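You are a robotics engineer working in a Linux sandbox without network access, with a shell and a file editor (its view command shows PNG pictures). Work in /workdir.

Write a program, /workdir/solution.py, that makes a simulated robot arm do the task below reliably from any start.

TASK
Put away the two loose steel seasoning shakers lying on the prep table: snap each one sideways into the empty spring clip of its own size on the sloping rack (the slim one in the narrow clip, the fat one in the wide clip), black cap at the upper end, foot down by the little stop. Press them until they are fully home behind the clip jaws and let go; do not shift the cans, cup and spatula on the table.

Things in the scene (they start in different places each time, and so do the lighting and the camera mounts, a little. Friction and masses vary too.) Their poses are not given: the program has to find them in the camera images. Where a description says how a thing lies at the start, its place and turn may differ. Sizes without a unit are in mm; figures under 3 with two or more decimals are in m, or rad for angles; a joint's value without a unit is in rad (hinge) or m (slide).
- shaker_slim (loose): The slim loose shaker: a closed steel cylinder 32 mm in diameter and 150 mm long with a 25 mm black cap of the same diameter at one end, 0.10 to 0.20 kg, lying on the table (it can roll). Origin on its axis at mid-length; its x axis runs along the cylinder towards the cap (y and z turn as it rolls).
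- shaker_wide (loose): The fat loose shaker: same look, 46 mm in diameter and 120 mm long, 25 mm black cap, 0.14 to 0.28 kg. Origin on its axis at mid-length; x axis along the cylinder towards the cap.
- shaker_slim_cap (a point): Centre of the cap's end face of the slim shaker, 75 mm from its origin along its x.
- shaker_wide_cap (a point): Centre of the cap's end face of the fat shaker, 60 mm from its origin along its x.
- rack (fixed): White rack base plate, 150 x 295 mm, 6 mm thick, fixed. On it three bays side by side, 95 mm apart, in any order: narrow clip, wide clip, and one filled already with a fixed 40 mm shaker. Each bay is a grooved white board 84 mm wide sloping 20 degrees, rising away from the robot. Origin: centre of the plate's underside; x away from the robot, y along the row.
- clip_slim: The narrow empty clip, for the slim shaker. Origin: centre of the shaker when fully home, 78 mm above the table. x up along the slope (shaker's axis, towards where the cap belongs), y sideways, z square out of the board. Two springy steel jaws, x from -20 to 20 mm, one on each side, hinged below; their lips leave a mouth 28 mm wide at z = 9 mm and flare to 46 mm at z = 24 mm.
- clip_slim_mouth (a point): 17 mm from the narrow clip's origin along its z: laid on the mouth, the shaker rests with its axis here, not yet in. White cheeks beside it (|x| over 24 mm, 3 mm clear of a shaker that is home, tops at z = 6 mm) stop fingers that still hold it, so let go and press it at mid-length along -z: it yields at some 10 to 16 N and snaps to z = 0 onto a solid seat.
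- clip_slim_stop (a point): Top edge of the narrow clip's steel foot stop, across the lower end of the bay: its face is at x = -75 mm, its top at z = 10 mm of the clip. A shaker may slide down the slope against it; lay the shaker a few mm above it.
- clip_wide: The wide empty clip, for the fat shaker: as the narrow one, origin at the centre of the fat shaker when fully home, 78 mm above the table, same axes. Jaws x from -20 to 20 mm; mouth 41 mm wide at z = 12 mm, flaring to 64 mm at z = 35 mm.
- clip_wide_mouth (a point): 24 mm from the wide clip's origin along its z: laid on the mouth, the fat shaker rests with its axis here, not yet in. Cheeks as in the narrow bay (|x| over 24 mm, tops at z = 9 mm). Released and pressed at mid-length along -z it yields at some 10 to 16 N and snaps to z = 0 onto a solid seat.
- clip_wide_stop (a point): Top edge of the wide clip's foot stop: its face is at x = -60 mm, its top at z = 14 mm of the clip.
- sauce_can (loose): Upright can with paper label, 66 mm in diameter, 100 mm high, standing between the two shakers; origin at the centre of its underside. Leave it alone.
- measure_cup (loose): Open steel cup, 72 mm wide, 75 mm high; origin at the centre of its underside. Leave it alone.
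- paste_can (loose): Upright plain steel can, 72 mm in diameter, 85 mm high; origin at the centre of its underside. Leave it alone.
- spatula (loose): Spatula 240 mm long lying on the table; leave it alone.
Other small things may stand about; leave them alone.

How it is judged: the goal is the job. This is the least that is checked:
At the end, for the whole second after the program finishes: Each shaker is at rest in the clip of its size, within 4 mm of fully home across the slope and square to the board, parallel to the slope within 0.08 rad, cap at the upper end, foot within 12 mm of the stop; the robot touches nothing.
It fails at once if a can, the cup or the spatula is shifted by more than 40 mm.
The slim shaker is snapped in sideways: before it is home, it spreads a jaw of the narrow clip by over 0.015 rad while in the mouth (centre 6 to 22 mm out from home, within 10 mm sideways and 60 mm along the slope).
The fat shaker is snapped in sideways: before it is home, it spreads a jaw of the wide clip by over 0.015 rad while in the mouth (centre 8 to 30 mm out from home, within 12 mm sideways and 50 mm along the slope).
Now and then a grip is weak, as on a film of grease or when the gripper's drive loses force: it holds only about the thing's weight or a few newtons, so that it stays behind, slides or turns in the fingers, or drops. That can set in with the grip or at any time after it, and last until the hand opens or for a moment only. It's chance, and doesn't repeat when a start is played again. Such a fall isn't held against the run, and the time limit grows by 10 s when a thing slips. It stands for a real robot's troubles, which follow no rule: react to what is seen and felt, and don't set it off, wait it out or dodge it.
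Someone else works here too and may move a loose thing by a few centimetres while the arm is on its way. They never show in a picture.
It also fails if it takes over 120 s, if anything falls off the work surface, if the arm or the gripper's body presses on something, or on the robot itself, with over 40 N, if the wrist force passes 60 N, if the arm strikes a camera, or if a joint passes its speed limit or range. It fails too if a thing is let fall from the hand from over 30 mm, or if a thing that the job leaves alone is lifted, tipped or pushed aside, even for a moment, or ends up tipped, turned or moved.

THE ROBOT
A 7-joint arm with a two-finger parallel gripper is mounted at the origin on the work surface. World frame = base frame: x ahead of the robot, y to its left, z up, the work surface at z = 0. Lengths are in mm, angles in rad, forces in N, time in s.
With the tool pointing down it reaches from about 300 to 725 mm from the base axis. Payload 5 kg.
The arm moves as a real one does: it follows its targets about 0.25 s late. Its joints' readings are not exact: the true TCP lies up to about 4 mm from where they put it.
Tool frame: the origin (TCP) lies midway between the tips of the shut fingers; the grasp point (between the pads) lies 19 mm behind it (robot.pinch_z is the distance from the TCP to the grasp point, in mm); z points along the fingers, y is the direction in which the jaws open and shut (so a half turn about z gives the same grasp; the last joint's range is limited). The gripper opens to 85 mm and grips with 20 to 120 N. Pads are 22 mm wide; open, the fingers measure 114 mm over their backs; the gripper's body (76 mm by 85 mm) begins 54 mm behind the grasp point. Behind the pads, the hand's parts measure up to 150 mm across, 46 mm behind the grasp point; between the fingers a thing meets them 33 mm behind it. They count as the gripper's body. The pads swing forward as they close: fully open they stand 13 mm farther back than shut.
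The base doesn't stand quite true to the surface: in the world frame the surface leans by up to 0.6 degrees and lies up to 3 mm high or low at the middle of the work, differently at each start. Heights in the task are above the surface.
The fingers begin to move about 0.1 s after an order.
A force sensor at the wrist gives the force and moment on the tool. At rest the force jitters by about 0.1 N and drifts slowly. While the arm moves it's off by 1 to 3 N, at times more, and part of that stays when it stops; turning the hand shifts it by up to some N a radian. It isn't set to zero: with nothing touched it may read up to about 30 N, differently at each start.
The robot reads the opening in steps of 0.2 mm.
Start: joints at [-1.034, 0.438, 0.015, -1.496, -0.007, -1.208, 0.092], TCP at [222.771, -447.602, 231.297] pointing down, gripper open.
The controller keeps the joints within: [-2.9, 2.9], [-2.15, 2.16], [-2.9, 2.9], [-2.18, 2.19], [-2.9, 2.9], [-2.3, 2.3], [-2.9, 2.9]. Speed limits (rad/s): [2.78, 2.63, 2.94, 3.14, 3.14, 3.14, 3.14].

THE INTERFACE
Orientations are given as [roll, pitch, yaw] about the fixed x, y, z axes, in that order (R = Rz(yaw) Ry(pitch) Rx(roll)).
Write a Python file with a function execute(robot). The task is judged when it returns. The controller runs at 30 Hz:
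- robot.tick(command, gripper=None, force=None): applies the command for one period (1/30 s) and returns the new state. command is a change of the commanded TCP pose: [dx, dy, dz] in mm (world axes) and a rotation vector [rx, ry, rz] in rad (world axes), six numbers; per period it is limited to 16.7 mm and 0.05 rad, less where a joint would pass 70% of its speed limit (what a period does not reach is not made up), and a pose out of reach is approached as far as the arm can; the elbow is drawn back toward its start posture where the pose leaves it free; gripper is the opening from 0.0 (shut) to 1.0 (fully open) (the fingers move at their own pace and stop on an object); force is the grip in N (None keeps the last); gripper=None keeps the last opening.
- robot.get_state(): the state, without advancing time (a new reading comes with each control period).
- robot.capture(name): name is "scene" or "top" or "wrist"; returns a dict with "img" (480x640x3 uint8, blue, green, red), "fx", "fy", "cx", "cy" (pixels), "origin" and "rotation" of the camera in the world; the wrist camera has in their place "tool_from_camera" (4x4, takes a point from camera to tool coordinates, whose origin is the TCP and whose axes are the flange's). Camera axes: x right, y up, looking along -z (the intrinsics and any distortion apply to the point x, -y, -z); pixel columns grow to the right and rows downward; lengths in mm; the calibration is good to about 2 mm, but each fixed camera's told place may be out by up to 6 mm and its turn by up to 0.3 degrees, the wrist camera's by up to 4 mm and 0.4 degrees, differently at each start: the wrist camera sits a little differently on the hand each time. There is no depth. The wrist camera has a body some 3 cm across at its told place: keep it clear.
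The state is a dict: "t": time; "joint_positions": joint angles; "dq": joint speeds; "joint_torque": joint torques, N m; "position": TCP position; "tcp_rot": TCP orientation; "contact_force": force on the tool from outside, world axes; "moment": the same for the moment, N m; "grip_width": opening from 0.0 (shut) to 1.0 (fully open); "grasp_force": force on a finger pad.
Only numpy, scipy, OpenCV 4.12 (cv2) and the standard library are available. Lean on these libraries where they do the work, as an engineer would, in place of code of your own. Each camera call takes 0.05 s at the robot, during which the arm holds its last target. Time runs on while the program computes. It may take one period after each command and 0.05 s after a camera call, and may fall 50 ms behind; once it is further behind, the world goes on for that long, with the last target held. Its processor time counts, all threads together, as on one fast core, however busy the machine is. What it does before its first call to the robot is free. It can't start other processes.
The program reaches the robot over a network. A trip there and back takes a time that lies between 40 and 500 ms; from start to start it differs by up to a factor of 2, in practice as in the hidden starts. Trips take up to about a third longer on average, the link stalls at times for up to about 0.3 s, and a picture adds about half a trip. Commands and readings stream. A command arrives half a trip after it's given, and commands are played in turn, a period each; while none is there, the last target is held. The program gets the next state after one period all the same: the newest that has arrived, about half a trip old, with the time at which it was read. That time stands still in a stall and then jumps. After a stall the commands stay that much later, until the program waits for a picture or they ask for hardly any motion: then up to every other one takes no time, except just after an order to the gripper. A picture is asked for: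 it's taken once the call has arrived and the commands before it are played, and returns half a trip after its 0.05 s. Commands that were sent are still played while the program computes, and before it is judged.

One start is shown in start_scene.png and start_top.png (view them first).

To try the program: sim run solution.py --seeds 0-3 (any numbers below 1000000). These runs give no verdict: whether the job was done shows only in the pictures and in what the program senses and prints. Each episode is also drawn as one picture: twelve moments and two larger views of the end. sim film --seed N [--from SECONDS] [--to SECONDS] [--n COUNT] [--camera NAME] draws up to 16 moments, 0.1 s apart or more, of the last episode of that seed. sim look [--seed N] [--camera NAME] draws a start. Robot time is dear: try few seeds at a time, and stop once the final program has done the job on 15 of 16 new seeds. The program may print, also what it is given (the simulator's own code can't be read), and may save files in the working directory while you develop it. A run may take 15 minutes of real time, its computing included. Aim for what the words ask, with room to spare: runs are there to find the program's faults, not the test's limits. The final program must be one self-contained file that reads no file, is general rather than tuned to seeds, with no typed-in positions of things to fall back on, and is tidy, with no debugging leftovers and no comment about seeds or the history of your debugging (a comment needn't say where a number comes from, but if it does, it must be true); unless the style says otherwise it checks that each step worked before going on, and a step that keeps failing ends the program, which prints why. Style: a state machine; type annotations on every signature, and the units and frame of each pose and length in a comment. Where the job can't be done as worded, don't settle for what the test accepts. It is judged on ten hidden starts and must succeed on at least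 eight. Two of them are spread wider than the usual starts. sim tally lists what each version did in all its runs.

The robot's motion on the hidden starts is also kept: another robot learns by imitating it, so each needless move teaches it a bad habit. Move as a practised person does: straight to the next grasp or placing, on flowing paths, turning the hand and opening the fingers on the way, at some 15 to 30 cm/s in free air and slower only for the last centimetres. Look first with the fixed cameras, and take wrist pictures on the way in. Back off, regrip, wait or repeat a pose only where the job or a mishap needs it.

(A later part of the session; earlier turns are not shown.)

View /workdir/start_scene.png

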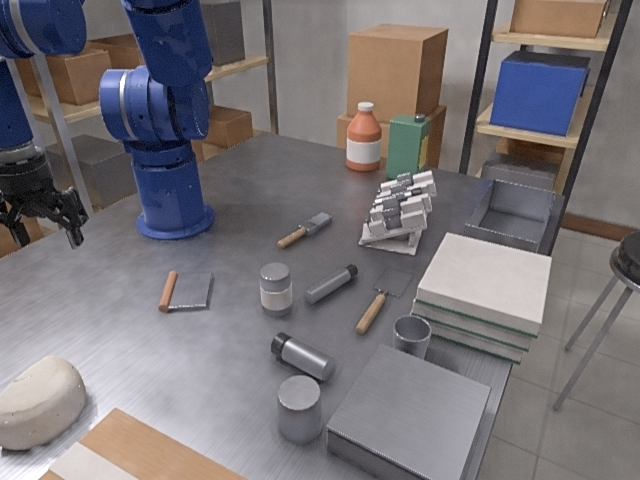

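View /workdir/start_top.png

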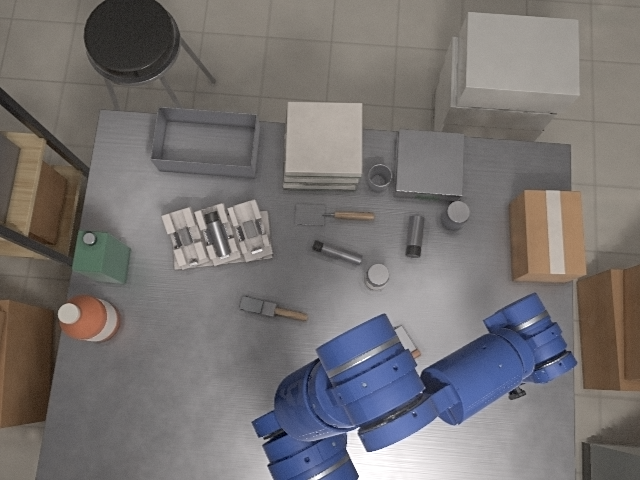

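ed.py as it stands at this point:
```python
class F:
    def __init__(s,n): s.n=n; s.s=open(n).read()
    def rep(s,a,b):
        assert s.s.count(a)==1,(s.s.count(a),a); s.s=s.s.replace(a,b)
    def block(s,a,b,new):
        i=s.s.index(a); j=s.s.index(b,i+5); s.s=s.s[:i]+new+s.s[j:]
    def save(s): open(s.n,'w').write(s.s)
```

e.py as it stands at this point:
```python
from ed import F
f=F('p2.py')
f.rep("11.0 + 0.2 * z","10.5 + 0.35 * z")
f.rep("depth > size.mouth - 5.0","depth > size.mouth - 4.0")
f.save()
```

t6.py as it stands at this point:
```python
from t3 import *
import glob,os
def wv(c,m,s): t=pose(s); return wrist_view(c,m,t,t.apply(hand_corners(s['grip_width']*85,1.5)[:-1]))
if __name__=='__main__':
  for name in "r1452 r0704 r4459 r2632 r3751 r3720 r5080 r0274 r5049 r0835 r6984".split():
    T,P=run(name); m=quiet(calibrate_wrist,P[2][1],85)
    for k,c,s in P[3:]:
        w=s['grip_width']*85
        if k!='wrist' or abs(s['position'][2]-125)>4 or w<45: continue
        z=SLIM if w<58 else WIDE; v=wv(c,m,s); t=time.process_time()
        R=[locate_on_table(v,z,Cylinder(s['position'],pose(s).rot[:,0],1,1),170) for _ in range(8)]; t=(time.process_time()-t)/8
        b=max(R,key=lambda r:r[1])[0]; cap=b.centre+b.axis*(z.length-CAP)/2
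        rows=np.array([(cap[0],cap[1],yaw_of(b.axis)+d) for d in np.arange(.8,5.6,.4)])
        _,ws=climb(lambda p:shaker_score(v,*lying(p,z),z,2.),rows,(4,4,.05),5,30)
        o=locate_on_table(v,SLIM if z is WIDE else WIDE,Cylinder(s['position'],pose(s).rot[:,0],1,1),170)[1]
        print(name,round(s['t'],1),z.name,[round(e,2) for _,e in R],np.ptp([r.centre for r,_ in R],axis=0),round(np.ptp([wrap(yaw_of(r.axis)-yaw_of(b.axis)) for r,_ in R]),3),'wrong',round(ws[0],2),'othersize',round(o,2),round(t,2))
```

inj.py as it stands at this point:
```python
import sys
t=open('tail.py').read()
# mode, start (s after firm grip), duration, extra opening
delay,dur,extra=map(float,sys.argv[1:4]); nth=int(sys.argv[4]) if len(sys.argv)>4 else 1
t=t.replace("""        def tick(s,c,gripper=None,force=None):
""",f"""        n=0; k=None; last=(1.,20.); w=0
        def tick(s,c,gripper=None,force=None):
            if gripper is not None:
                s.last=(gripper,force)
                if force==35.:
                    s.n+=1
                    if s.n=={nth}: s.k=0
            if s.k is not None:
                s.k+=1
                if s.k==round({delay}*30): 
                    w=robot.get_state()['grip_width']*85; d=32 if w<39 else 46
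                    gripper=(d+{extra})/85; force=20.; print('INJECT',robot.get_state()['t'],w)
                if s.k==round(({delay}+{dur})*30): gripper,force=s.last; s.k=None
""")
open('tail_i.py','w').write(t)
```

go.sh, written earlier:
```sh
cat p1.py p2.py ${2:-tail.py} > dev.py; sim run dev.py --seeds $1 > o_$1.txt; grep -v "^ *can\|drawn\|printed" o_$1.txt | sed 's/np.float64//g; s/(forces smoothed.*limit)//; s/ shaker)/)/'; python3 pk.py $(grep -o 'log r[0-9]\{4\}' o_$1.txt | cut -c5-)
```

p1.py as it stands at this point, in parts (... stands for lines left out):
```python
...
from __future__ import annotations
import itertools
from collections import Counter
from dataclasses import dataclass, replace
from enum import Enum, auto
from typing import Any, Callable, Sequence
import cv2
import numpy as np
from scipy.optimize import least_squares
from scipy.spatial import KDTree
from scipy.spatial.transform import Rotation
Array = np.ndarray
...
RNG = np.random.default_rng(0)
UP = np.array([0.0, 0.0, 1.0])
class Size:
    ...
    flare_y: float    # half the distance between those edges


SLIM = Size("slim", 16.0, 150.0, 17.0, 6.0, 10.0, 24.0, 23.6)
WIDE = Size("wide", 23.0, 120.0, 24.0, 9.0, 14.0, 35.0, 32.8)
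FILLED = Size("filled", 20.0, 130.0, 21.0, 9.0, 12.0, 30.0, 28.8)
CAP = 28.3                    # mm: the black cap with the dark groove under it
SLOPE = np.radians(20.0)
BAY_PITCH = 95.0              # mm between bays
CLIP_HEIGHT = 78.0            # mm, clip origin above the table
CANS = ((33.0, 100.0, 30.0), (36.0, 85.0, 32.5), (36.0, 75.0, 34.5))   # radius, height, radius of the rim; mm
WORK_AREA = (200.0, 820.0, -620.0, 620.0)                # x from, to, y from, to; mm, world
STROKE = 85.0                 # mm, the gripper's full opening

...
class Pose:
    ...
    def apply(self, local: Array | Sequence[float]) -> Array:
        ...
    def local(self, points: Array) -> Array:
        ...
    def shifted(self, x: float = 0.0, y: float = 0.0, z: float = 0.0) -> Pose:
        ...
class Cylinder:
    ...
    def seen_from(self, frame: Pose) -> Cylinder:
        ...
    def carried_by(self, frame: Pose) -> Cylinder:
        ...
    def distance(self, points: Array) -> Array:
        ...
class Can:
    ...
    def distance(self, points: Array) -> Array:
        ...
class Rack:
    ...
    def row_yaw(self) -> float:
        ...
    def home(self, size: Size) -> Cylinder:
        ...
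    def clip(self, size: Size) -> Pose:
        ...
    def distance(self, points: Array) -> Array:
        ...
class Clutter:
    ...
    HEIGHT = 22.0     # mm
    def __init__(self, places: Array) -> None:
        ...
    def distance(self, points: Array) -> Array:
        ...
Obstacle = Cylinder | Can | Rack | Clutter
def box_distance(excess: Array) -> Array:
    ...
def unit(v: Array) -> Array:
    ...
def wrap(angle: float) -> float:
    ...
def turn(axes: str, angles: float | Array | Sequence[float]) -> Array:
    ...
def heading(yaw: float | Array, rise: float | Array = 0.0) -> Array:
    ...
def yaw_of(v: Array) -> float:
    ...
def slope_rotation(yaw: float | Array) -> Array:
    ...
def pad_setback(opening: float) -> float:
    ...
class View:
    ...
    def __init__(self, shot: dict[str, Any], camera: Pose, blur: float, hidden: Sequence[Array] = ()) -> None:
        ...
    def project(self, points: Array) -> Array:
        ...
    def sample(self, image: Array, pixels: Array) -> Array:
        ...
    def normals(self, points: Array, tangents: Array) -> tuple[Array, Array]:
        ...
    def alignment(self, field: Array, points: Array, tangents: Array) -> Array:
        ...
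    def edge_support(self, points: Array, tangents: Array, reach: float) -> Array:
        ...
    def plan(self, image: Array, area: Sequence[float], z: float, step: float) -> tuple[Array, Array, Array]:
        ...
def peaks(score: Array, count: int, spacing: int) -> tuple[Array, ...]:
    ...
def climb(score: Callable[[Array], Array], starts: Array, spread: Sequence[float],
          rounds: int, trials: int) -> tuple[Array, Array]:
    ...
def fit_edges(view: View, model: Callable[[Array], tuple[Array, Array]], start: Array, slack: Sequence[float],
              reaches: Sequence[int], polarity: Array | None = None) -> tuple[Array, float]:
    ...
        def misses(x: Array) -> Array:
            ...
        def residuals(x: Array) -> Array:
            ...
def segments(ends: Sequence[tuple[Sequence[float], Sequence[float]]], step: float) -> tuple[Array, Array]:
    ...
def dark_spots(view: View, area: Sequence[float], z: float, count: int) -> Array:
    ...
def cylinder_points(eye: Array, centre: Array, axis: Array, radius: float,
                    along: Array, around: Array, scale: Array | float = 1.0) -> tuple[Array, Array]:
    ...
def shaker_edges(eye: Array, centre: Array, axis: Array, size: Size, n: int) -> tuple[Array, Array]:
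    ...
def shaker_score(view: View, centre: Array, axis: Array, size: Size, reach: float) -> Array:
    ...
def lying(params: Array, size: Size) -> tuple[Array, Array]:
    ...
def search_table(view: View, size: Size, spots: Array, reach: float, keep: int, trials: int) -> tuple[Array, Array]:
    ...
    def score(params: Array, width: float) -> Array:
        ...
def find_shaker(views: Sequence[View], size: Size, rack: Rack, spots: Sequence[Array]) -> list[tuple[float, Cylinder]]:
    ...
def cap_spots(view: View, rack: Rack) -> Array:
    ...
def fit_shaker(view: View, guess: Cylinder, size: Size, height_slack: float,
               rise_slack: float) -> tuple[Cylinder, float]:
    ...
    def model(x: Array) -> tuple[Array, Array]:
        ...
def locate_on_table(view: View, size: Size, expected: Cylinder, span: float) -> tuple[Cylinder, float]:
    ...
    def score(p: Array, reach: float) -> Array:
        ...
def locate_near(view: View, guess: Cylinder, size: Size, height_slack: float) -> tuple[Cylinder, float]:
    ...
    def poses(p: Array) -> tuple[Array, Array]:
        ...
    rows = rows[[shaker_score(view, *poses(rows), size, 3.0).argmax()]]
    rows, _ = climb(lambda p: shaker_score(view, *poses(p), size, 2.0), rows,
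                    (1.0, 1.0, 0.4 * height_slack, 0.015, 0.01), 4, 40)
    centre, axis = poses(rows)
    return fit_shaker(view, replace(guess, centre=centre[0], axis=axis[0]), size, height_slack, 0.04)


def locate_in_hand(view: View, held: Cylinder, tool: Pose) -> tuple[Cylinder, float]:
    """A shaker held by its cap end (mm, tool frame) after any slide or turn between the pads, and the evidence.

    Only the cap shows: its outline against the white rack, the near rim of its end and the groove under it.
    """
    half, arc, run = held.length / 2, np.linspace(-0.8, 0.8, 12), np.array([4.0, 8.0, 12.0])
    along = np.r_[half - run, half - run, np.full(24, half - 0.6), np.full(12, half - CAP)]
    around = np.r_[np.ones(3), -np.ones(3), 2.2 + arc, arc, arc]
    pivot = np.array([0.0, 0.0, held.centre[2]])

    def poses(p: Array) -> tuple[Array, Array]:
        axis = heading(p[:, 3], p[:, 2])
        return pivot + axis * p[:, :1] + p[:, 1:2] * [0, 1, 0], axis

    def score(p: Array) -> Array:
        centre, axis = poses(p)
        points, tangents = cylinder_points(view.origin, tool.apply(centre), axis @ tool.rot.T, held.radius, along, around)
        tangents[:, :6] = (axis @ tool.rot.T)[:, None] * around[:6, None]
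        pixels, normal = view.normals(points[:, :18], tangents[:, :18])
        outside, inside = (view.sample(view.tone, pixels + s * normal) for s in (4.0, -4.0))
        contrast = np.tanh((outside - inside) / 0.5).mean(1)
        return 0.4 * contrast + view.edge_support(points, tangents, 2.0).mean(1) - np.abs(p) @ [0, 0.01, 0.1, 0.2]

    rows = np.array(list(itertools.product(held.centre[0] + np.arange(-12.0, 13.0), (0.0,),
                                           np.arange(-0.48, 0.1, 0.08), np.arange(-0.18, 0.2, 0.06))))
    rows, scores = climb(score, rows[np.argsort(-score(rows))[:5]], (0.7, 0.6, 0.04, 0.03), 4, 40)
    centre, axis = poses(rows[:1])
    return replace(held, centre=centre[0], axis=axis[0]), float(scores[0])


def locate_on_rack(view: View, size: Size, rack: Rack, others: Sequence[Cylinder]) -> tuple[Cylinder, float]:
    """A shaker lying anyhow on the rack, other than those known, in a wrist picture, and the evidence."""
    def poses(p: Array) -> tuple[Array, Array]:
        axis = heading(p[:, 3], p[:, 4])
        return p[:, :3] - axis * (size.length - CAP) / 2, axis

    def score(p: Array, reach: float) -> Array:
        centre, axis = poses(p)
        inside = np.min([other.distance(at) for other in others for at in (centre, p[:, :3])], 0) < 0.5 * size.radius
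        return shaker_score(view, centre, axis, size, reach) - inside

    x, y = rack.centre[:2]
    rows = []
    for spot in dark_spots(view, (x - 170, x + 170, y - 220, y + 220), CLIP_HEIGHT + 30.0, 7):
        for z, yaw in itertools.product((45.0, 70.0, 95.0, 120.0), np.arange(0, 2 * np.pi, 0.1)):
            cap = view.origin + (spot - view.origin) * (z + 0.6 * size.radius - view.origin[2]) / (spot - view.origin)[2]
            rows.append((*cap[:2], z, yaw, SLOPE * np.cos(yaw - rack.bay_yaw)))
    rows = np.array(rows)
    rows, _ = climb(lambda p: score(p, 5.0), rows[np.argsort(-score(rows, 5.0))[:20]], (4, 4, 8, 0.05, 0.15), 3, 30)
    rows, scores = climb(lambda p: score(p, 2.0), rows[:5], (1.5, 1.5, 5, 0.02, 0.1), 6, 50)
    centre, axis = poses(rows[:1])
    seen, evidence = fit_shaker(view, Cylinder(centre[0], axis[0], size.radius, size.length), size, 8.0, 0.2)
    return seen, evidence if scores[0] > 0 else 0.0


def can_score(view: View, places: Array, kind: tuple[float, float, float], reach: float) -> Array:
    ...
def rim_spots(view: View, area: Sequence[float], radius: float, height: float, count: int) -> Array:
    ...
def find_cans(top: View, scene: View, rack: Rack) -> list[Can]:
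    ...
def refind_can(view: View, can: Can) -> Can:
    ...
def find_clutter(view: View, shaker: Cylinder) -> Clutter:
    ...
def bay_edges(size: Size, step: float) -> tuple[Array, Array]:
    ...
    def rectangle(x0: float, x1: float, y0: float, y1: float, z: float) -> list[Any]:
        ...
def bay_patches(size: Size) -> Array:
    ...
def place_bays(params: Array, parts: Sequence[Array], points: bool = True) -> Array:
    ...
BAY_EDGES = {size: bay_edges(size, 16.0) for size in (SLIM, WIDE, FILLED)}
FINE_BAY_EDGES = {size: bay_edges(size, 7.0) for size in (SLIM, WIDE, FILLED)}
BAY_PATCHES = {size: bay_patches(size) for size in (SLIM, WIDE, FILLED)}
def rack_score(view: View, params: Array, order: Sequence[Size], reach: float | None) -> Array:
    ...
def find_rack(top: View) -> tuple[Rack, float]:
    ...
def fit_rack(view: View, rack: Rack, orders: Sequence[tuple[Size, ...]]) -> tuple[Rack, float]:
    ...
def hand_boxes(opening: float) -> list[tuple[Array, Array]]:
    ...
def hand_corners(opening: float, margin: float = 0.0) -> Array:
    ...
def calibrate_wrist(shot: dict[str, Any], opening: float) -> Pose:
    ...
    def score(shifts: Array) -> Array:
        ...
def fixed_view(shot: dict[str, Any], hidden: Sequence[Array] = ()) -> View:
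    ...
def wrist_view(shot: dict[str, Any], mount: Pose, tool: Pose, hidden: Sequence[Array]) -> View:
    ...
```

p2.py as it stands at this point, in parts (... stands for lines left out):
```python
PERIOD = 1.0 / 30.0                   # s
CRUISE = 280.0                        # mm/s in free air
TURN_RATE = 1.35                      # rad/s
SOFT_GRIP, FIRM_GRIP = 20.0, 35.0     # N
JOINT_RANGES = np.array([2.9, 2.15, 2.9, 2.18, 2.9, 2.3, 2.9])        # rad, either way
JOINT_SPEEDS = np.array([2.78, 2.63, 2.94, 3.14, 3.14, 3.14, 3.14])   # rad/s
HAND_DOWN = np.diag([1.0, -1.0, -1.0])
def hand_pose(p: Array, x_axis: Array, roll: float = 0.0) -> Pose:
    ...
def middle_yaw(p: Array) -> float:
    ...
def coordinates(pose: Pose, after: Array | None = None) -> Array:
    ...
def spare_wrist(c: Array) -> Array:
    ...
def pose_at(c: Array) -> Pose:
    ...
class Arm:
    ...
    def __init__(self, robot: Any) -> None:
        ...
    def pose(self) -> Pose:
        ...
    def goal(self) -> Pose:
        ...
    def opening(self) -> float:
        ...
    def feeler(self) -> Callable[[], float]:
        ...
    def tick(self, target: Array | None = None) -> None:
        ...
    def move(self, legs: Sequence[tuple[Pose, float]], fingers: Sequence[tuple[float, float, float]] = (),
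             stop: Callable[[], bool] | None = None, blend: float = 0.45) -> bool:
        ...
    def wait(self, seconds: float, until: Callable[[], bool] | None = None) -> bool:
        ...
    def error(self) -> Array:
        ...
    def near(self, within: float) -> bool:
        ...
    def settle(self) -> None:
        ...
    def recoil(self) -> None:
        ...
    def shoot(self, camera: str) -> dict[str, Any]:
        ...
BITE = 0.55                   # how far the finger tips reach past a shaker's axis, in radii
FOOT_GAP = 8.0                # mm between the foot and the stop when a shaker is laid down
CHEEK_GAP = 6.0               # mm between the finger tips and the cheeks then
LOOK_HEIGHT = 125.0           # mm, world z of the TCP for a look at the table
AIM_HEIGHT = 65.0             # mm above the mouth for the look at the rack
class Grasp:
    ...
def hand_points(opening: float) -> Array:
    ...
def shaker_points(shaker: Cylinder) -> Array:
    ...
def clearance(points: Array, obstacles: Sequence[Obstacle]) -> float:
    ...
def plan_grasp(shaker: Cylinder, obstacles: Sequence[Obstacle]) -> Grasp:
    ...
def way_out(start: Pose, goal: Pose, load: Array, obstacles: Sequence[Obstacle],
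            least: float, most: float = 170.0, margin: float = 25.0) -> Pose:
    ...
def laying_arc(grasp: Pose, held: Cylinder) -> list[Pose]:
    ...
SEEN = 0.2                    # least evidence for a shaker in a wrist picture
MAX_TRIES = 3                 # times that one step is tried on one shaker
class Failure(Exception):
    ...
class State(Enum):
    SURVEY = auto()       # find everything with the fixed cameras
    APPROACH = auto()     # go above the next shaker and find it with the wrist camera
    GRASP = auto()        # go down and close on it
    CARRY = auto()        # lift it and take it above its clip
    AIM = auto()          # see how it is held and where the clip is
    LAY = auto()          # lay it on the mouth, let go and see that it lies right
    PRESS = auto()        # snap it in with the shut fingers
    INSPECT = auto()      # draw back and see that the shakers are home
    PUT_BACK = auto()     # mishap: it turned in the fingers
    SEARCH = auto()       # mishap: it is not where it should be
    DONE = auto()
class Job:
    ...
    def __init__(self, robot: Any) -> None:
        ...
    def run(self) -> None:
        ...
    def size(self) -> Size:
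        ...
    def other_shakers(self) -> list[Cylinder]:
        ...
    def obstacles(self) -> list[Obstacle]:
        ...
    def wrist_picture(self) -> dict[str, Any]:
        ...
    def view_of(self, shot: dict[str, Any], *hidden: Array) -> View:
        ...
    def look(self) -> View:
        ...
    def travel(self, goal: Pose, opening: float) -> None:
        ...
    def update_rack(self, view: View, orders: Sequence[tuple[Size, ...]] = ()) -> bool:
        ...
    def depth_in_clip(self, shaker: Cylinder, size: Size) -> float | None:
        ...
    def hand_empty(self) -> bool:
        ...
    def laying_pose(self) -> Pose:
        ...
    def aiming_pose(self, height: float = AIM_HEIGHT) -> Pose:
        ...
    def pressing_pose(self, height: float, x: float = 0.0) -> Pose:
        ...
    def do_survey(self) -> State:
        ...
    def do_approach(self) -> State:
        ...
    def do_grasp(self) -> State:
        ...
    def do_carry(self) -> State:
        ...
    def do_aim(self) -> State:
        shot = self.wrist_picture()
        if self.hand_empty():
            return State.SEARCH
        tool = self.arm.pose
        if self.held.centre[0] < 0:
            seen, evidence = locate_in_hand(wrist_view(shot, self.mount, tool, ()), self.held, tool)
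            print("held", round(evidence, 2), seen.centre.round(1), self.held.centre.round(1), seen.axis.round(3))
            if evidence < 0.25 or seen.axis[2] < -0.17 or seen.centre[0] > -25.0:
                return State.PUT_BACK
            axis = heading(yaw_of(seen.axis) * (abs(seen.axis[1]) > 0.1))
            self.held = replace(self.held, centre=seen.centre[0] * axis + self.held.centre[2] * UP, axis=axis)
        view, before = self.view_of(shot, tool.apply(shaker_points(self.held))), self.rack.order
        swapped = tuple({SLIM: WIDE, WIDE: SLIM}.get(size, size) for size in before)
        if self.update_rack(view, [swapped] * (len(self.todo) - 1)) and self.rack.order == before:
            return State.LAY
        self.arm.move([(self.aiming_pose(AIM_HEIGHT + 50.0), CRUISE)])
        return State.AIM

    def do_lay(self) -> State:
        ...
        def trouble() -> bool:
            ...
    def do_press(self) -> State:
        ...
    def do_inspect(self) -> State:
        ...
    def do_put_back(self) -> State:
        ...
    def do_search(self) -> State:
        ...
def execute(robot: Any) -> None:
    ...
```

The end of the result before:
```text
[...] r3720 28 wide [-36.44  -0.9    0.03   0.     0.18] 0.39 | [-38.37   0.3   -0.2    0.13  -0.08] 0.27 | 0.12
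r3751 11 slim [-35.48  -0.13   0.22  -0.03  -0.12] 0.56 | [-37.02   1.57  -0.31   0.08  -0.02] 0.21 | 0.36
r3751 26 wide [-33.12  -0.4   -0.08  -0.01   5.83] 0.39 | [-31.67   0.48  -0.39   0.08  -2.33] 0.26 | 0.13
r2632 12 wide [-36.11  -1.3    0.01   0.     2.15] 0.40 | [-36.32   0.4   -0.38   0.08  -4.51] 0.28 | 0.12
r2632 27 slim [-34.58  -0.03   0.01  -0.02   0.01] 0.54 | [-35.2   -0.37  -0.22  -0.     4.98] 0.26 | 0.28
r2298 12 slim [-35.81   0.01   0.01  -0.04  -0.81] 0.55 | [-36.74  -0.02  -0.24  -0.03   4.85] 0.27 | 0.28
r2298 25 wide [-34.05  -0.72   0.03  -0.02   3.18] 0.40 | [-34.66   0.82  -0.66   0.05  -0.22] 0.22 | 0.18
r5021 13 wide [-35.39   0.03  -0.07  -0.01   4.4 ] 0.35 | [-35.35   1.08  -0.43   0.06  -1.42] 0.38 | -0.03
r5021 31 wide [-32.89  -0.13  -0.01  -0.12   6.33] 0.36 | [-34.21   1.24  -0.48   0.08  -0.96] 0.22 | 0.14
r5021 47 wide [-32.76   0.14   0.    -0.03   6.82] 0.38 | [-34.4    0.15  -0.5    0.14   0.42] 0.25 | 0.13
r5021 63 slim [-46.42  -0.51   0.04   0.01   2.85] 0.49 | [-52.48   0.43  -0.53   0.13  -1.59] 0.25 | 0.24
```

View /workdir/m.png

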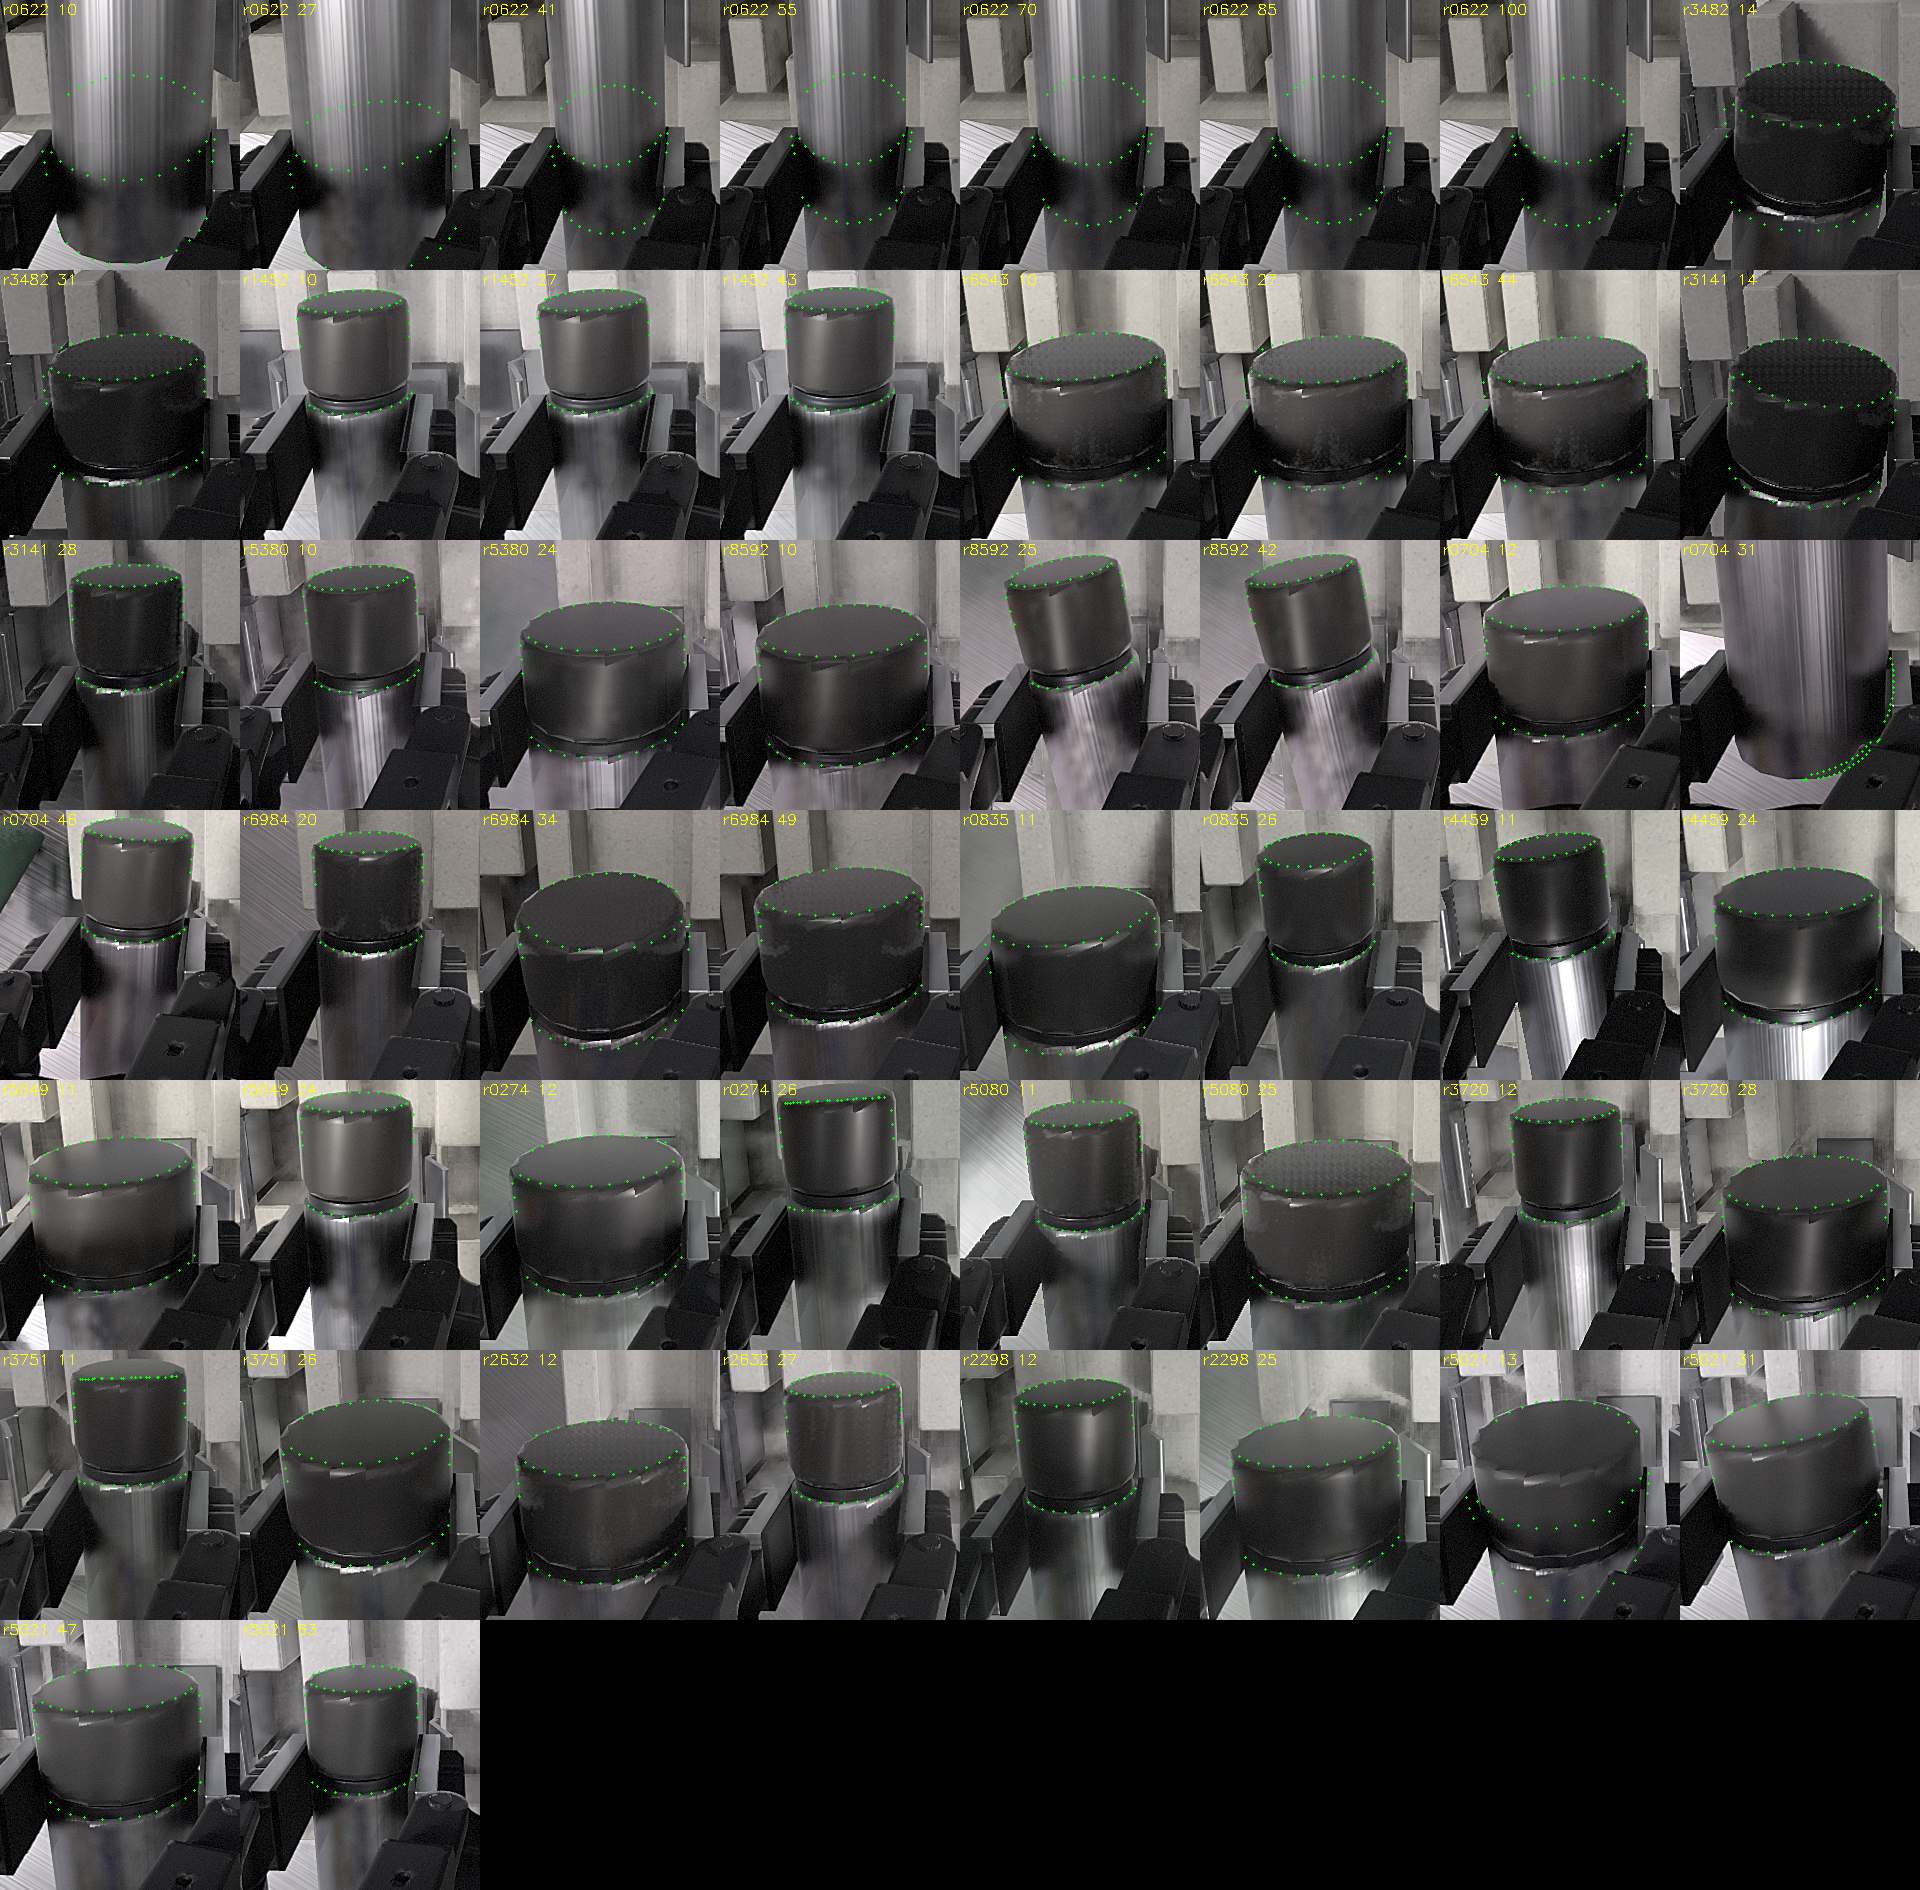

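```bash
cd /workdir && cat > e.py <<'E'
from ed import F
f=F('p1.py')
f.block('def locate_in_hand','def locate_on_rack','''def locate_in_hand(view: View, held: Cylinder, tool: Pose) -> tuple[Cylinder, float]:
    """A shaker held by its cap end (mm, tool frame) after any slide or turn between the pads, and the evidence.

    Only the cap shows well: its outline against the white rack, the near rim of its end and the groove under it.
    Rows of parameters hold the slide along the axis, shifts in y and z (mm, tool frame), the rise and the yaw.
    """
    half, arc, run = held.length / 2, np.linspace(-0.8, 0.8, 12), np.array([4.0, 8.0, 12.0])
    along = np.r_[half - run, half - run, np.full(24, half), np.full(12, half - CAP)]
    around = np.r_[np.ones(3), -np.ones(3), 2.2 + arc, arc, arc]
    scale = np.r_[np.full(6, 0.99), np.full(24, 1.0 - CHAMFER / held.radius), np.ones(12)]

    def poses(p: Array) -> tuple[Array, Array]:
        axis = heading(p[:, 4], np.minimum(p[:, 3], 0.06))
        return axis * p[:, :1] + p[:, :3] * [0, 1, 1] + held.centre[2] * UP, axis

    def score(p: Array) -> Array:
        centre, axis = poses(p)
        axis = axis @ tool.rot.T
        points, tangents = cylinder_points(view.origin, tool.apply(centre), axis, held.radius, along, around, scale)
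        tangents[:, :6] = axis[:, None] * around[:6, None]
        pixels, normal = view.normals(points[:, :18], tangents[:, :18])
        outside, inside = (view.sample(view.tone, pixels + s * normal) for s in (4.0, -4.0))
        contrast = np.tanh((outside - inside) / 0.5).mean(1)
        unlikely = np.abs(p) @ [0.0, 0.01, 0.005, 0.12, 0.1]
        return 0.3 * contrast + view.edge_support(points, tangents, 2.0).mean(1) - unlikely

    rows = np.array(list(itertools.product(held.centre[0] + np.arange(-12.0, 13.0), (0.0,), (0.0, 4.0),
                                           np.arange(-0.48, 0.01, 0.08), np.arange(-0.16, 0.17, 0.08))))
    rows, scores = climb(score, rows[np.argsort(-score(rows))[:6]], (0.8, 0.6, 1.5, 0.04, 0.04), 5, 50)
    centre, axis = poses(rows[:1])
    return replace(held, centre=centre[0], axis=axis[0]), float(scores[0])


''')
f.rep("SLOPE = np.radians","CHAMFER = 1.5                 # mm, round the cap's end\nSLOPE = np.radians")
f.save()
f=F('p2.py'); f.rep("seen.axis[2] < -0.17","seen.axis[2] < -0.2"); f.save()
E
python3 e.py; cat > t10.py <<'E'
from t6 import *
import pickle
for name,c,s,m in pickle.load(open('held.pkl','rb'))[7:]:
    w=s['grip_width']*85; z=SLIM if w<38 else WIDE; t=pose(s); g=Cylinder(np.array([-32 if s['t']<60 else -44,0,-.55*z.radius-pad_setback(2*z.radius)]),np.array([1.,0,0]),z.radius,z.length)
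    v=wrist_view(c,m,t,[]); t0=time.process_time(); R=[locate_in_hand(v,g,t) for _ in range(3)]
    print(name,round(s['t']),z.name,*[f"{r.centre[0]:.1f} {r.axis[1]:.2f} {r.axis[2]:.2f} e{e:.2f} |" for r,e in R],round((time.process_time()-t0)/3,2))
print()
for fn in sorted(glob.glob('d/r*.pkl'),key=os.path.getmtime)[-28:]:
    T,P=run(fn[2:7]); g=np.array([s['grasp_force'] for _,_,s in T]); t=np.array([s['t'] for _,_,s in T]); w=np.array([s['grip_width']*85 for _,_,s in T])
    on=(g>.5)&(w>20); e=np.flatnonzero(np.diff(np.r_[0,on,0]))
    print(fn[2:7],[(round(float(t[a]),1),round(float(t[b-1]),1),np.percentile(g[a:b],[8,50,90]).round().tolist()) for a,b in zip(e[::2],e[1::2]) if b-a>3])
E
OMP_NUM_THREADS=1 python3 t10.py
```

```text
r3482 14 wide -32.9 0.06 -0.03 e0.42 | -33.3 0.07 -0.04 e0.42 | -33.1 0.07 -0.04 e0.43 | 0.03
r3482 31 wide -34.2 -0.01 0.04 e0.39 | -33.6 0.00 0.05 e0.38 | -33.8 -0.00 0.05 e0.38 | 0.03
r1452 10 slim -35.1 -0.03 0.02 e0.54 | -35.3 -0.04 0.01 e0.54 | -35.4 -0.04 0.00 e0.54 | 0.03
r1452 27 slim -35.3 -0.03 0.02 e0.54 | -35.2 -0.04 0.02 e0.54 | -35.2 -0.04 0.01 e0.54 | 0.03
r1452 43 slim -34.8 0.01 0.02 e0.52 | -34.8 0.01 0.02 e0.52 | -34.8 0.01 0.03 e0.52 | 0.03
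r6543 10 wide -32.9 -0.02 0.04 e0.40 | -33.2 -0.02 0.04 e0.40 | -33.1 -0.02 0.04 e0.40 | 0.03
r6543 27 wide -34.2 -0.01 0.04 e0.39 | -34.3 -0.01 0.04 e0.39 | -34.3 -0.01 0.04 e0.39 | 0.03
r6543 44 wide -34.5 -0.03 0.03 e0.38 | -34.6 -0.02 0.04 e0.39 | -34.5 -0.03 0.04 e0.39 | 0.03
r3141 14 wide -34.9 0.18 -0.03 e0.46 | -34.9 0.17 -0.03 e0.46 | -35.1 0.17 -0.04 e0.46 | 0.03
r3141 28 slim -35.1 -0.00 0.03 e0.50 | -35.3 0.00 0.03 e0.51 | -35.2 0.01 0.03 e0.51 | 0.03
r5380 10 slim -38.7 -0.04 0.01 e0.57 | -38.6 -0.04 0.01 e0.57 | -38.8 -0.04 0.00 e0.57 | 0.03
r5380 24 wide -35.6 0.00 0.02 e0.47 | -35.8 0.01 0.03 e0.47 | -35.6 0.01 0.03 e0.47 | 0.03
r8592 10 wide -35.3 -0.00 0.02 e0.49 | -35.2 -0.00 0.02 e0.49 | -35.1 -0.00 0.02 e0.49 | 0.03
r8592 25 slim -34.1 -0.16 -0.02 e0.52 | -34.2 -0.16 -0.02 e0.52 | -34.2 -0.16 -0.03 e0.52 | 0.03
r8592 42 slim -33.8 -0.16 -0.02 e0.53 | -33.9 -0.16 -0.02 e0.53 | -33.9 -0.15 -0.02 e0.53 | 0.03
r0704 12 wide -34.2 0.00 0.01 e0.51 | -34.0 0.00 0.02 e0.51 | -34.1 0.00 0.01 e0.51 | 0.03
r0704 31 wide -39.7 0.06 -0.17 e0.18 | -39.4 0.06 -0.18 e0.18 | -38.2 0.08 -0.22 e0.18 | 0.03
r0704 46 slim -36.5 0.08 0.01 e0.51 | -36.4 0.07 0.01 e0.51 | -36.3 0.08 0.01 e0.51 | 0.03
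r6984 20 slim -37.9 0.02 0.02 e0.48 | -37.5 0.01 0.05 e0.46 | -37.6 0.02 0.02 e0.47 | 0.03
r6984 34 wide -36.7 0.06 -0.12 e0.40 | -36.7 0.05 -0.12 e0.40 | -36.6 0.05 -0.12 e0.40 | 0.03
r6984 49 wide -34.9 -0.02 0.02 e0.42 | -34.6 -0.02 0.03 e0.42 | -34.8 -0.02 0.01 e0.42 | 0.03
r0835 11 wide -38.4 -0.06 0.00 e0.46 | -38.3 -0.06 0.00 e0.46 | -38.3 -0.07 -0.00 e0.46 | 0.03
r0835 26 slim -37.3 -0.02 -0.07 e0.52 | -37.2 -0.03 -0.05 e0.51 | -37.2 -0.03 -0.06 e0.52 | 0.03
r4459 11 slim -36.8 -0.11 -0.00 e0.58 | -36.9 -0.10 0.00 e0.59 | -37.0 -0.10 -0.00 e0.59 | 0.03
r4459 24 wide -33.4 0.01 0.02 e0.60 | -33.2 0.01 0.02 e0.60 | -33.3 0.01 0.02 e0.60 | 0.03
r5049 11 wide -31.5 -0.03 0.02 e0.48 | -31.6 -0.03 0.03 e0.48 | -31.9 -0.03 0.02 e0.48 | 0.03
r5049 24 slim -31.3 0.03 0.03 e0.47 | -31.4 0.01 0.02 e0.47 | -31.4 0.01 0.02 e0.47 | 0.03
r0274 12 wide -34.0 -0.01 0.00 e0.52 | -33.8 -0.02 -0.00 e0.53 | -33.9 -0.03 -0.00 e0.52 | 0.03
r0274 26 slim -31.9 -0.03 0.03 e0.47 | -31.9 -0.02 0.02 e0.48 | -31.8 -0.03 0.03 e0.48 | 0.03
r5080 11 slim -36.0 -0.04 0.00 e0.48 | -36.0 -0.04 0.00 e0.48 | -36.0 -0.04 0.01 e0.48 | 0.03
r5080 25 wide -34.4 0.05 -0.00 e0.36 | -34.2 0.05 0.00 e0.36 | -34.2 0.04 -0.00 e0.36 | 0.03
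r3720 12 slim -33.7 -0.02 0.00 e0.53 | -33.7 -0.03 0.00 e0.53 | -33.5 -0.03 0.00 e0.53 | 0.03
r3720 28 wide -36.3 0.00 0.03 e0.39 | -36.4 0.00 0.03 e0.39 | -36.5 0.01 0.03 e0.39 | 0.03
r3751 11 slim -32.7 -0.01 0.02 e0.48 | -32.5 -0.01 0.02 e0.48 | -32.6 -0.00 0.02 e0.48 | 0.03
r3751 26 wide -33.0 -0.01 -0.08 e0.39 | -32.8 -0.01 -0.08 e0.39 | -32.8 -0.01 -0.08 e0.39 | 0.03
r2632 12 wide -36.0 -0.00 0.01 e0.40 | -36.0 0.00 0.00 e0.40 | -36.3 0.01 0.00 e0.40 | 0.03
r2632 27 slim -34.6 -0.02 0.01 e0.54 | -34.6 -0.02 0.01 e0.54 | -34.7 -0.02 0.01 e0.54 | 0.03
r2298 12 slim -35.9 -0.04 0.00 e0.55 | -35.7 -0.05 0.02 e0.54 | -35.8 -0.04 0.00 e0.55 | 0.03
r2298 25 wide -33.9 -0.02 0.02 e0.39 | -34.0 -0.02 0.03 e0.40 | -34.2 -0.02 0.03 e0.40 | 0.03
r5021 13 wide -37.0 -0.00 -0.15 e0.39 | -36.3 0.03 -0.14 e0.37 | -36.4 -0.01 -0.14 e0.37 | 0.03
r5021 31 wide -32.5 -0.12 -0.01 e0.36 | -32.6 -0.13 -0.01 e0.36 | -32.4 -0.12 -0.01 e0.35 | 0.03
r5021 47 wide -32.8 -0.04 0.00 e0.37 | -32.4 -0.04 0.01 e0.36 | -32.9 -0.03 -0.00 e0.37 | 0.03
r5021 63 slim -46.6 0.01 0.05 e0.48 | -46.3 0.02 0.04 e0.49 | -46.4 0.01 0.03 e0.49 | 0.03

r0885 [(5.8, 6.1, [37.0, 38.0, 39.0])]
r9290 [(5.8, 13.1, [6.0, 61.0, 65.0])]
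r7291 [(6.6, 16.6, [23.0, 59.0, 61.0])]
r4868 [(6.4, 15.5, [22.0, 59.0, 61.0]), (24.4, 30.2, [22.0, 61.0, 61.0])]
r1340 [(8.2, 15.3, [19.0, 59.0, 60.0]), (24.8, 32.5, [2.0, 60.0, 61.0])]
r0046 [(6.4, 18.9, [64.0, 64.0, 64.0]), (22.8, 35.4, [64.0, 64.0, 64.0]), (39.5, 52.0, [64.0, 64.0, 64.0]), (55.9, 68.3, [64.0, 64.0, 64.0]), (72.2, 84.8, [61.0, 61.0, 61.0])]
r2933 [(6.6, 19.9, [64.0, 64.0, 64.0]), (24.1, 37.4, [60.0, 60.0, 64.0]), (41.5, 54.9, [64.0, 64.0, 64.0]), (59.0, 72.7, [64.0, 64.0, 64.0]), (76.9, 90.7, [64.0, 64.0, 64.0])]
r7215 [(9.0, 16.4, [21.0, 67.0, 67.0]), (24.7, 36.2, [64.0, 64.0, 64.0]), (40.5, 40.9, [10.0, 19.0, 22.0]), (47.1, 58.2, [64.0, 64.0, 64.0]), (62.4, 73.5, [64.0, 64.0, 64.0]), (77.6, 88.7, [53.0, 64.0, 64.0])]
r0622 [(5.7, 18.4, [66.0, 66.0, 66.0]), (22.4, 28.9, [21.0, 67.0, 67.0]), (37.6, 48.5, [64.0, 64.0, 64.0]), (52.5, 63.3, [64.0, 64.0, 64.0]), (67.3, 78.3, [64.0, 64.0, 64.0]), (82.3, 93.4, [64.0, 64.0, 64.0]), (97.3, 108.1, [64.0, 64.0, 64.0])]
r3482 [(7.4, 22.0, [46.0, 46.0, 46.0]), (26.3, 39.0, [14.0, 52.0, 52.0]), (43.2, 43.5, [14.0, 20.0, 21.0])]
r1452 [(6.4, 18.6, [13.0, 50.0, 50.0]), (22.7, 34.9, [13.0, 50.0, 50.0]), (38.9, 51.1, [16.0, 49.0, 49.0])]
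r6543 [(5.8, 18.2, [19.0, 51.0, 51.0]), (22.1, 35.6, [14.0, 52.0, 52.0]), (39.7, 52.4, [14.0, 52.0, 52.0])]
r3141 [(7.5, 15.7, [42.0, 44.0, 44.0]), (24.7, 29.9, [49.0, 49.0, 49.0])]
r5380 [(6.5, 12.3, [49.0, 49.0, 49.0]), (20.5, 25.5, [51.0, 51.0, 51.0])]
r8592 [(6.8, 12.2, [51.0, 51.0, 51.0]), (21.5, 33.8, [42.0, 42.0, 42.0]), (37.6, 43.5, [41.0, 42.0, 42.0])]
r0704 [(8.2, 22.6, [14.0, 52.0, 52.0]), (27.3, 33.5, [52.0, 52.0, 52.0]), (42.9, 48.5, [44.0, 46.0, 46.0])]
r6984 [(15.9, 22.3, [49.0, 49.0, 49.0]), (31.7, 41.8, [14.0, 52.0, 52.0]), (46.0, 50.7, [51.0, 51.0, 51.0])]
r0835 [(6.5, 13.2, [51.0, 51.0, 51.0]), (22.6, 27.9, [47.0, 47.0, 48.0])]
r4459 [(7.6, 13.0, [42.0, 45.0, 45.0]), (21.9, 26.3, [51.0, 51.0, 51.0])]
r5049 [(7.3, 12.8, [42.0, 42.0, 42.0]), (21.7, 26.3, [40.0, 40.0, 40.0])]
r0274 [(7.5, 13.9, [42.0, 42.0, 42.0]), (23.5, 28.2, [40.0, 40.0, 40.0])]
r5080 [(6.8, 13.2, [39.0, 39.0, 39.0]), (22.5, 27.2, [40.0, 40.0, 40.0])]
r3720 [(7.6, 14.3, [40.0, 40.0, 40.0]), (24.3, 29.8, [41.0, 42.0, 42.0])]
r3751 [(7.6, 13.4, [40.0, 40.0, 40.0]), (22.5, 28.1, [38.0, 38.0, 42.0])]
r2632 [(7.4, 14.3, [42.0, 42.0, 42.0]), (24.2, 29.4, [40.0, 40.0, 40.0])]
r2298 [(7.0, 13.8, [11.0, 37.0, 40.0]), (22.4, 27.3, [41.0, 41.0, 41.0])]
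r5021 [(8.1, 22.6, [14.0, 37.0, 39.0]), (26.9, 38.8, [18.0, 37.0, 37.0]), (43.2, 49.1, [42.0, 42.0, 42.0]), (59.0, 64.7, [40.0, 40.0, 40.0])]
```

```bash
cd /workdir && python3 inj.py 1.0 1.0 -0.05; bash go.sh 18-19 tail_i.py | cut -c1-170 | grep -v "^ *rack\|^ *\[(\|^ *wrist\|recan"
```

```text
seed 18: ran (14.19 s, 1.21 s of it while the program computed)
  peaks : {'wrist_N': 13.33, 'joint_speed': 0.56}; upsets: ['shaker_slim was moved 35 mm at 4.7 s']
    log r2724
      0.0 s  survey
      1.3 s  approach (wide)
    seen 0.38 [ 452.2 -226.2   22.2] [-4.9 -6.5 -0.8] 0.01 [-0.18  0.68 -0.3  -1.51  0.22 -0.99  2.75]
      5.4 s  grasp (wide)
    grasp [-32.   -0.  -15.1] [ 420.53 -221.72    7.07   -3.28    0.      0.  ] 64.0 51
      7.2 s  carry (wide)
    INJECT 8.5917 44.62997658079625
     10.1 s  search (wide)
    search table 0.21 [493. 257.  24.]
    search rack 0.38 [494. 241.  55.] [0.87 0.39 0.29]
    in clip [-14.8 -92.1 -18.5] [ 0.998 -0.018 -0.052]
     12.3 s  grasp (wide)
    Stopped: no room for the fingers round the wide shaker.
seed 19: ran (55.64 s, 2.23 s of it while the program computed)
  peaks : {'wrist_N': 18.94, 'joint_speed': 0.37}
    log r4818
      0.0 s  survey
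      1.5 s  approach (slim)
    seen 0.39 [ 516.2 -288.2   14.5] [-0.9 -3.2 -1.5] -0.0 [-0.58  0.69  0.24 -1.39 -0.17 -1.09 -0.31]
      5.3 s  grasp (slim)
    grasp [-32.   -0.   -9.5] [ 548.16 -288.16    4.99    0.     -0.      0.  ] 50.0 19
      7.1 s  carry (slim)
    INJECT 8.5083 30.711475409836066
     10.1 s  search (slim)
    search table 0.6 [489. -99.  15.]
     12.4 s  approach (slim)
    seen 0.39 [487.  -99.   15.2] [-2.  -0.3 -0.2] 0.01 [-0.06  0.58 -0.08 -1.62  0.05 -0.94 -0.01]
     15.1 s  grasp (slim)
    grasp [46.  -0.  -9.5] [ 4.4146e+02 -9.2680e+01  5.6600e+00 -1.4000e-01  0.0000e+00  0.0000e+00] 50.0 19
     17.0 s  carry (slim)
     19.5 s  aim (slim)
     20.6 s  lay (slim)
    lay 0.1 [-1.  -0.5  3.2  0.  -0.  -0. ]
    laid 0.31
    in clip [ 3.5  0.6 17.8] [ 1.    -0.009 -0.018]
     24.4 s  press (slim)
    press 10.2 8.3 8.8/27.8/0.2 6.8/25.4/-0.0 5.7/21.0/-0.1 5.5/16.6/0.1 5.5/12.9/8.8 5.1/9.6/4.7 3.5/7.6/1.8 2.3/6.5/0.0 2.0/6.2/-0.1 2.0/6.1/0.1 2.0/5.3/0.1 2.0/3.8/0.1
     26.6 s  approach (wide)
    seen 0.38 [599.8  12.9  21.6] [27.1 66.5 -1.4] 0.03 [ 0.04  0.75 -0.1  -1.32  0.08 -1.08  0.32]
     30.0 s  approach (wide)
    seen 0.39 [604.7  11.3  23.3] [ 4.9 -1.6  1.8] -0.0 [ 0.09  0.77  0.   -1.25 -0.   -1.12  0.45]
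     32.0 s  grasp (wide)
    grasp [-32.    0.  -15.1] [ 6.3466e+02 -3.0000e-02  8.2100e+00 -3.6000e-01 -0.0000e+00 -0.0000e+00] 64.0 58
     33.9 s  carry (wide)
     34.9 s  search (wide)
    search table 0.37 [600.   9.  24.]
     36.8 s  approach (wide)
    seen 0.36 [599.3  11.2  23.3] [-0.9  1.7 -0.4] 0.0 [ 0.03  0.74  0.1  -1.29 -0.08 -1.11  0.5 ]
     39.1 s  grasp (wide)
    grasp [-32.   -0.  -15.1] [ 6.2922e+02 -1.6000e-01  8.1900e+00 -3.6000e-01 -0.0000e+00  0.0000e+00] 64.0 60
     41.0 s  carry (wide)
     44.1 s  aim (wide)
    held 0.35 [-34.8  -0.3  -9.8] [-32.   -0.  -15.1] [ 1.    -0.003  0.001]
     45.4 s  lay (wide)
    lay -0.2 [-0.2 -1.7  3.5 -0.  -0.  -0. ]
    laid 0.26
    in clip [ 7.6  0.3 25.2] [ 1.     0.007 -0.01 ]
     49.4 s  press (wide)
    press 10.6 10.7 17.0/36.5/0.2 11.6/35.8/0.4 8.4/32.7/0.2 6.6/26.4/0.1 5.6/18.9/9.9 5.5/14.9/6.6 4.3/10.7/2.3 2.8/8.3/0.1 2.0/7.0/0.0 2.0/6.3/0.1 2.0/5.7/0.2 2.0/3.9/0
     51.5 s  inspect
    home 0.44
    in clip [ 0.1  1.3 -2.4] [1.    0.003 0.015]
    home 0.46
    in clip [-0.7  1.9  0.6] [ 1.    -0.007 -0.017]
    Both shakers are home.
2 run
r2724 [(7.8, 17)]
r4818 [(17.7, 13), (25.6, 10), (34.5, 23), (41.7, 17), (50.5, 10)]
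```

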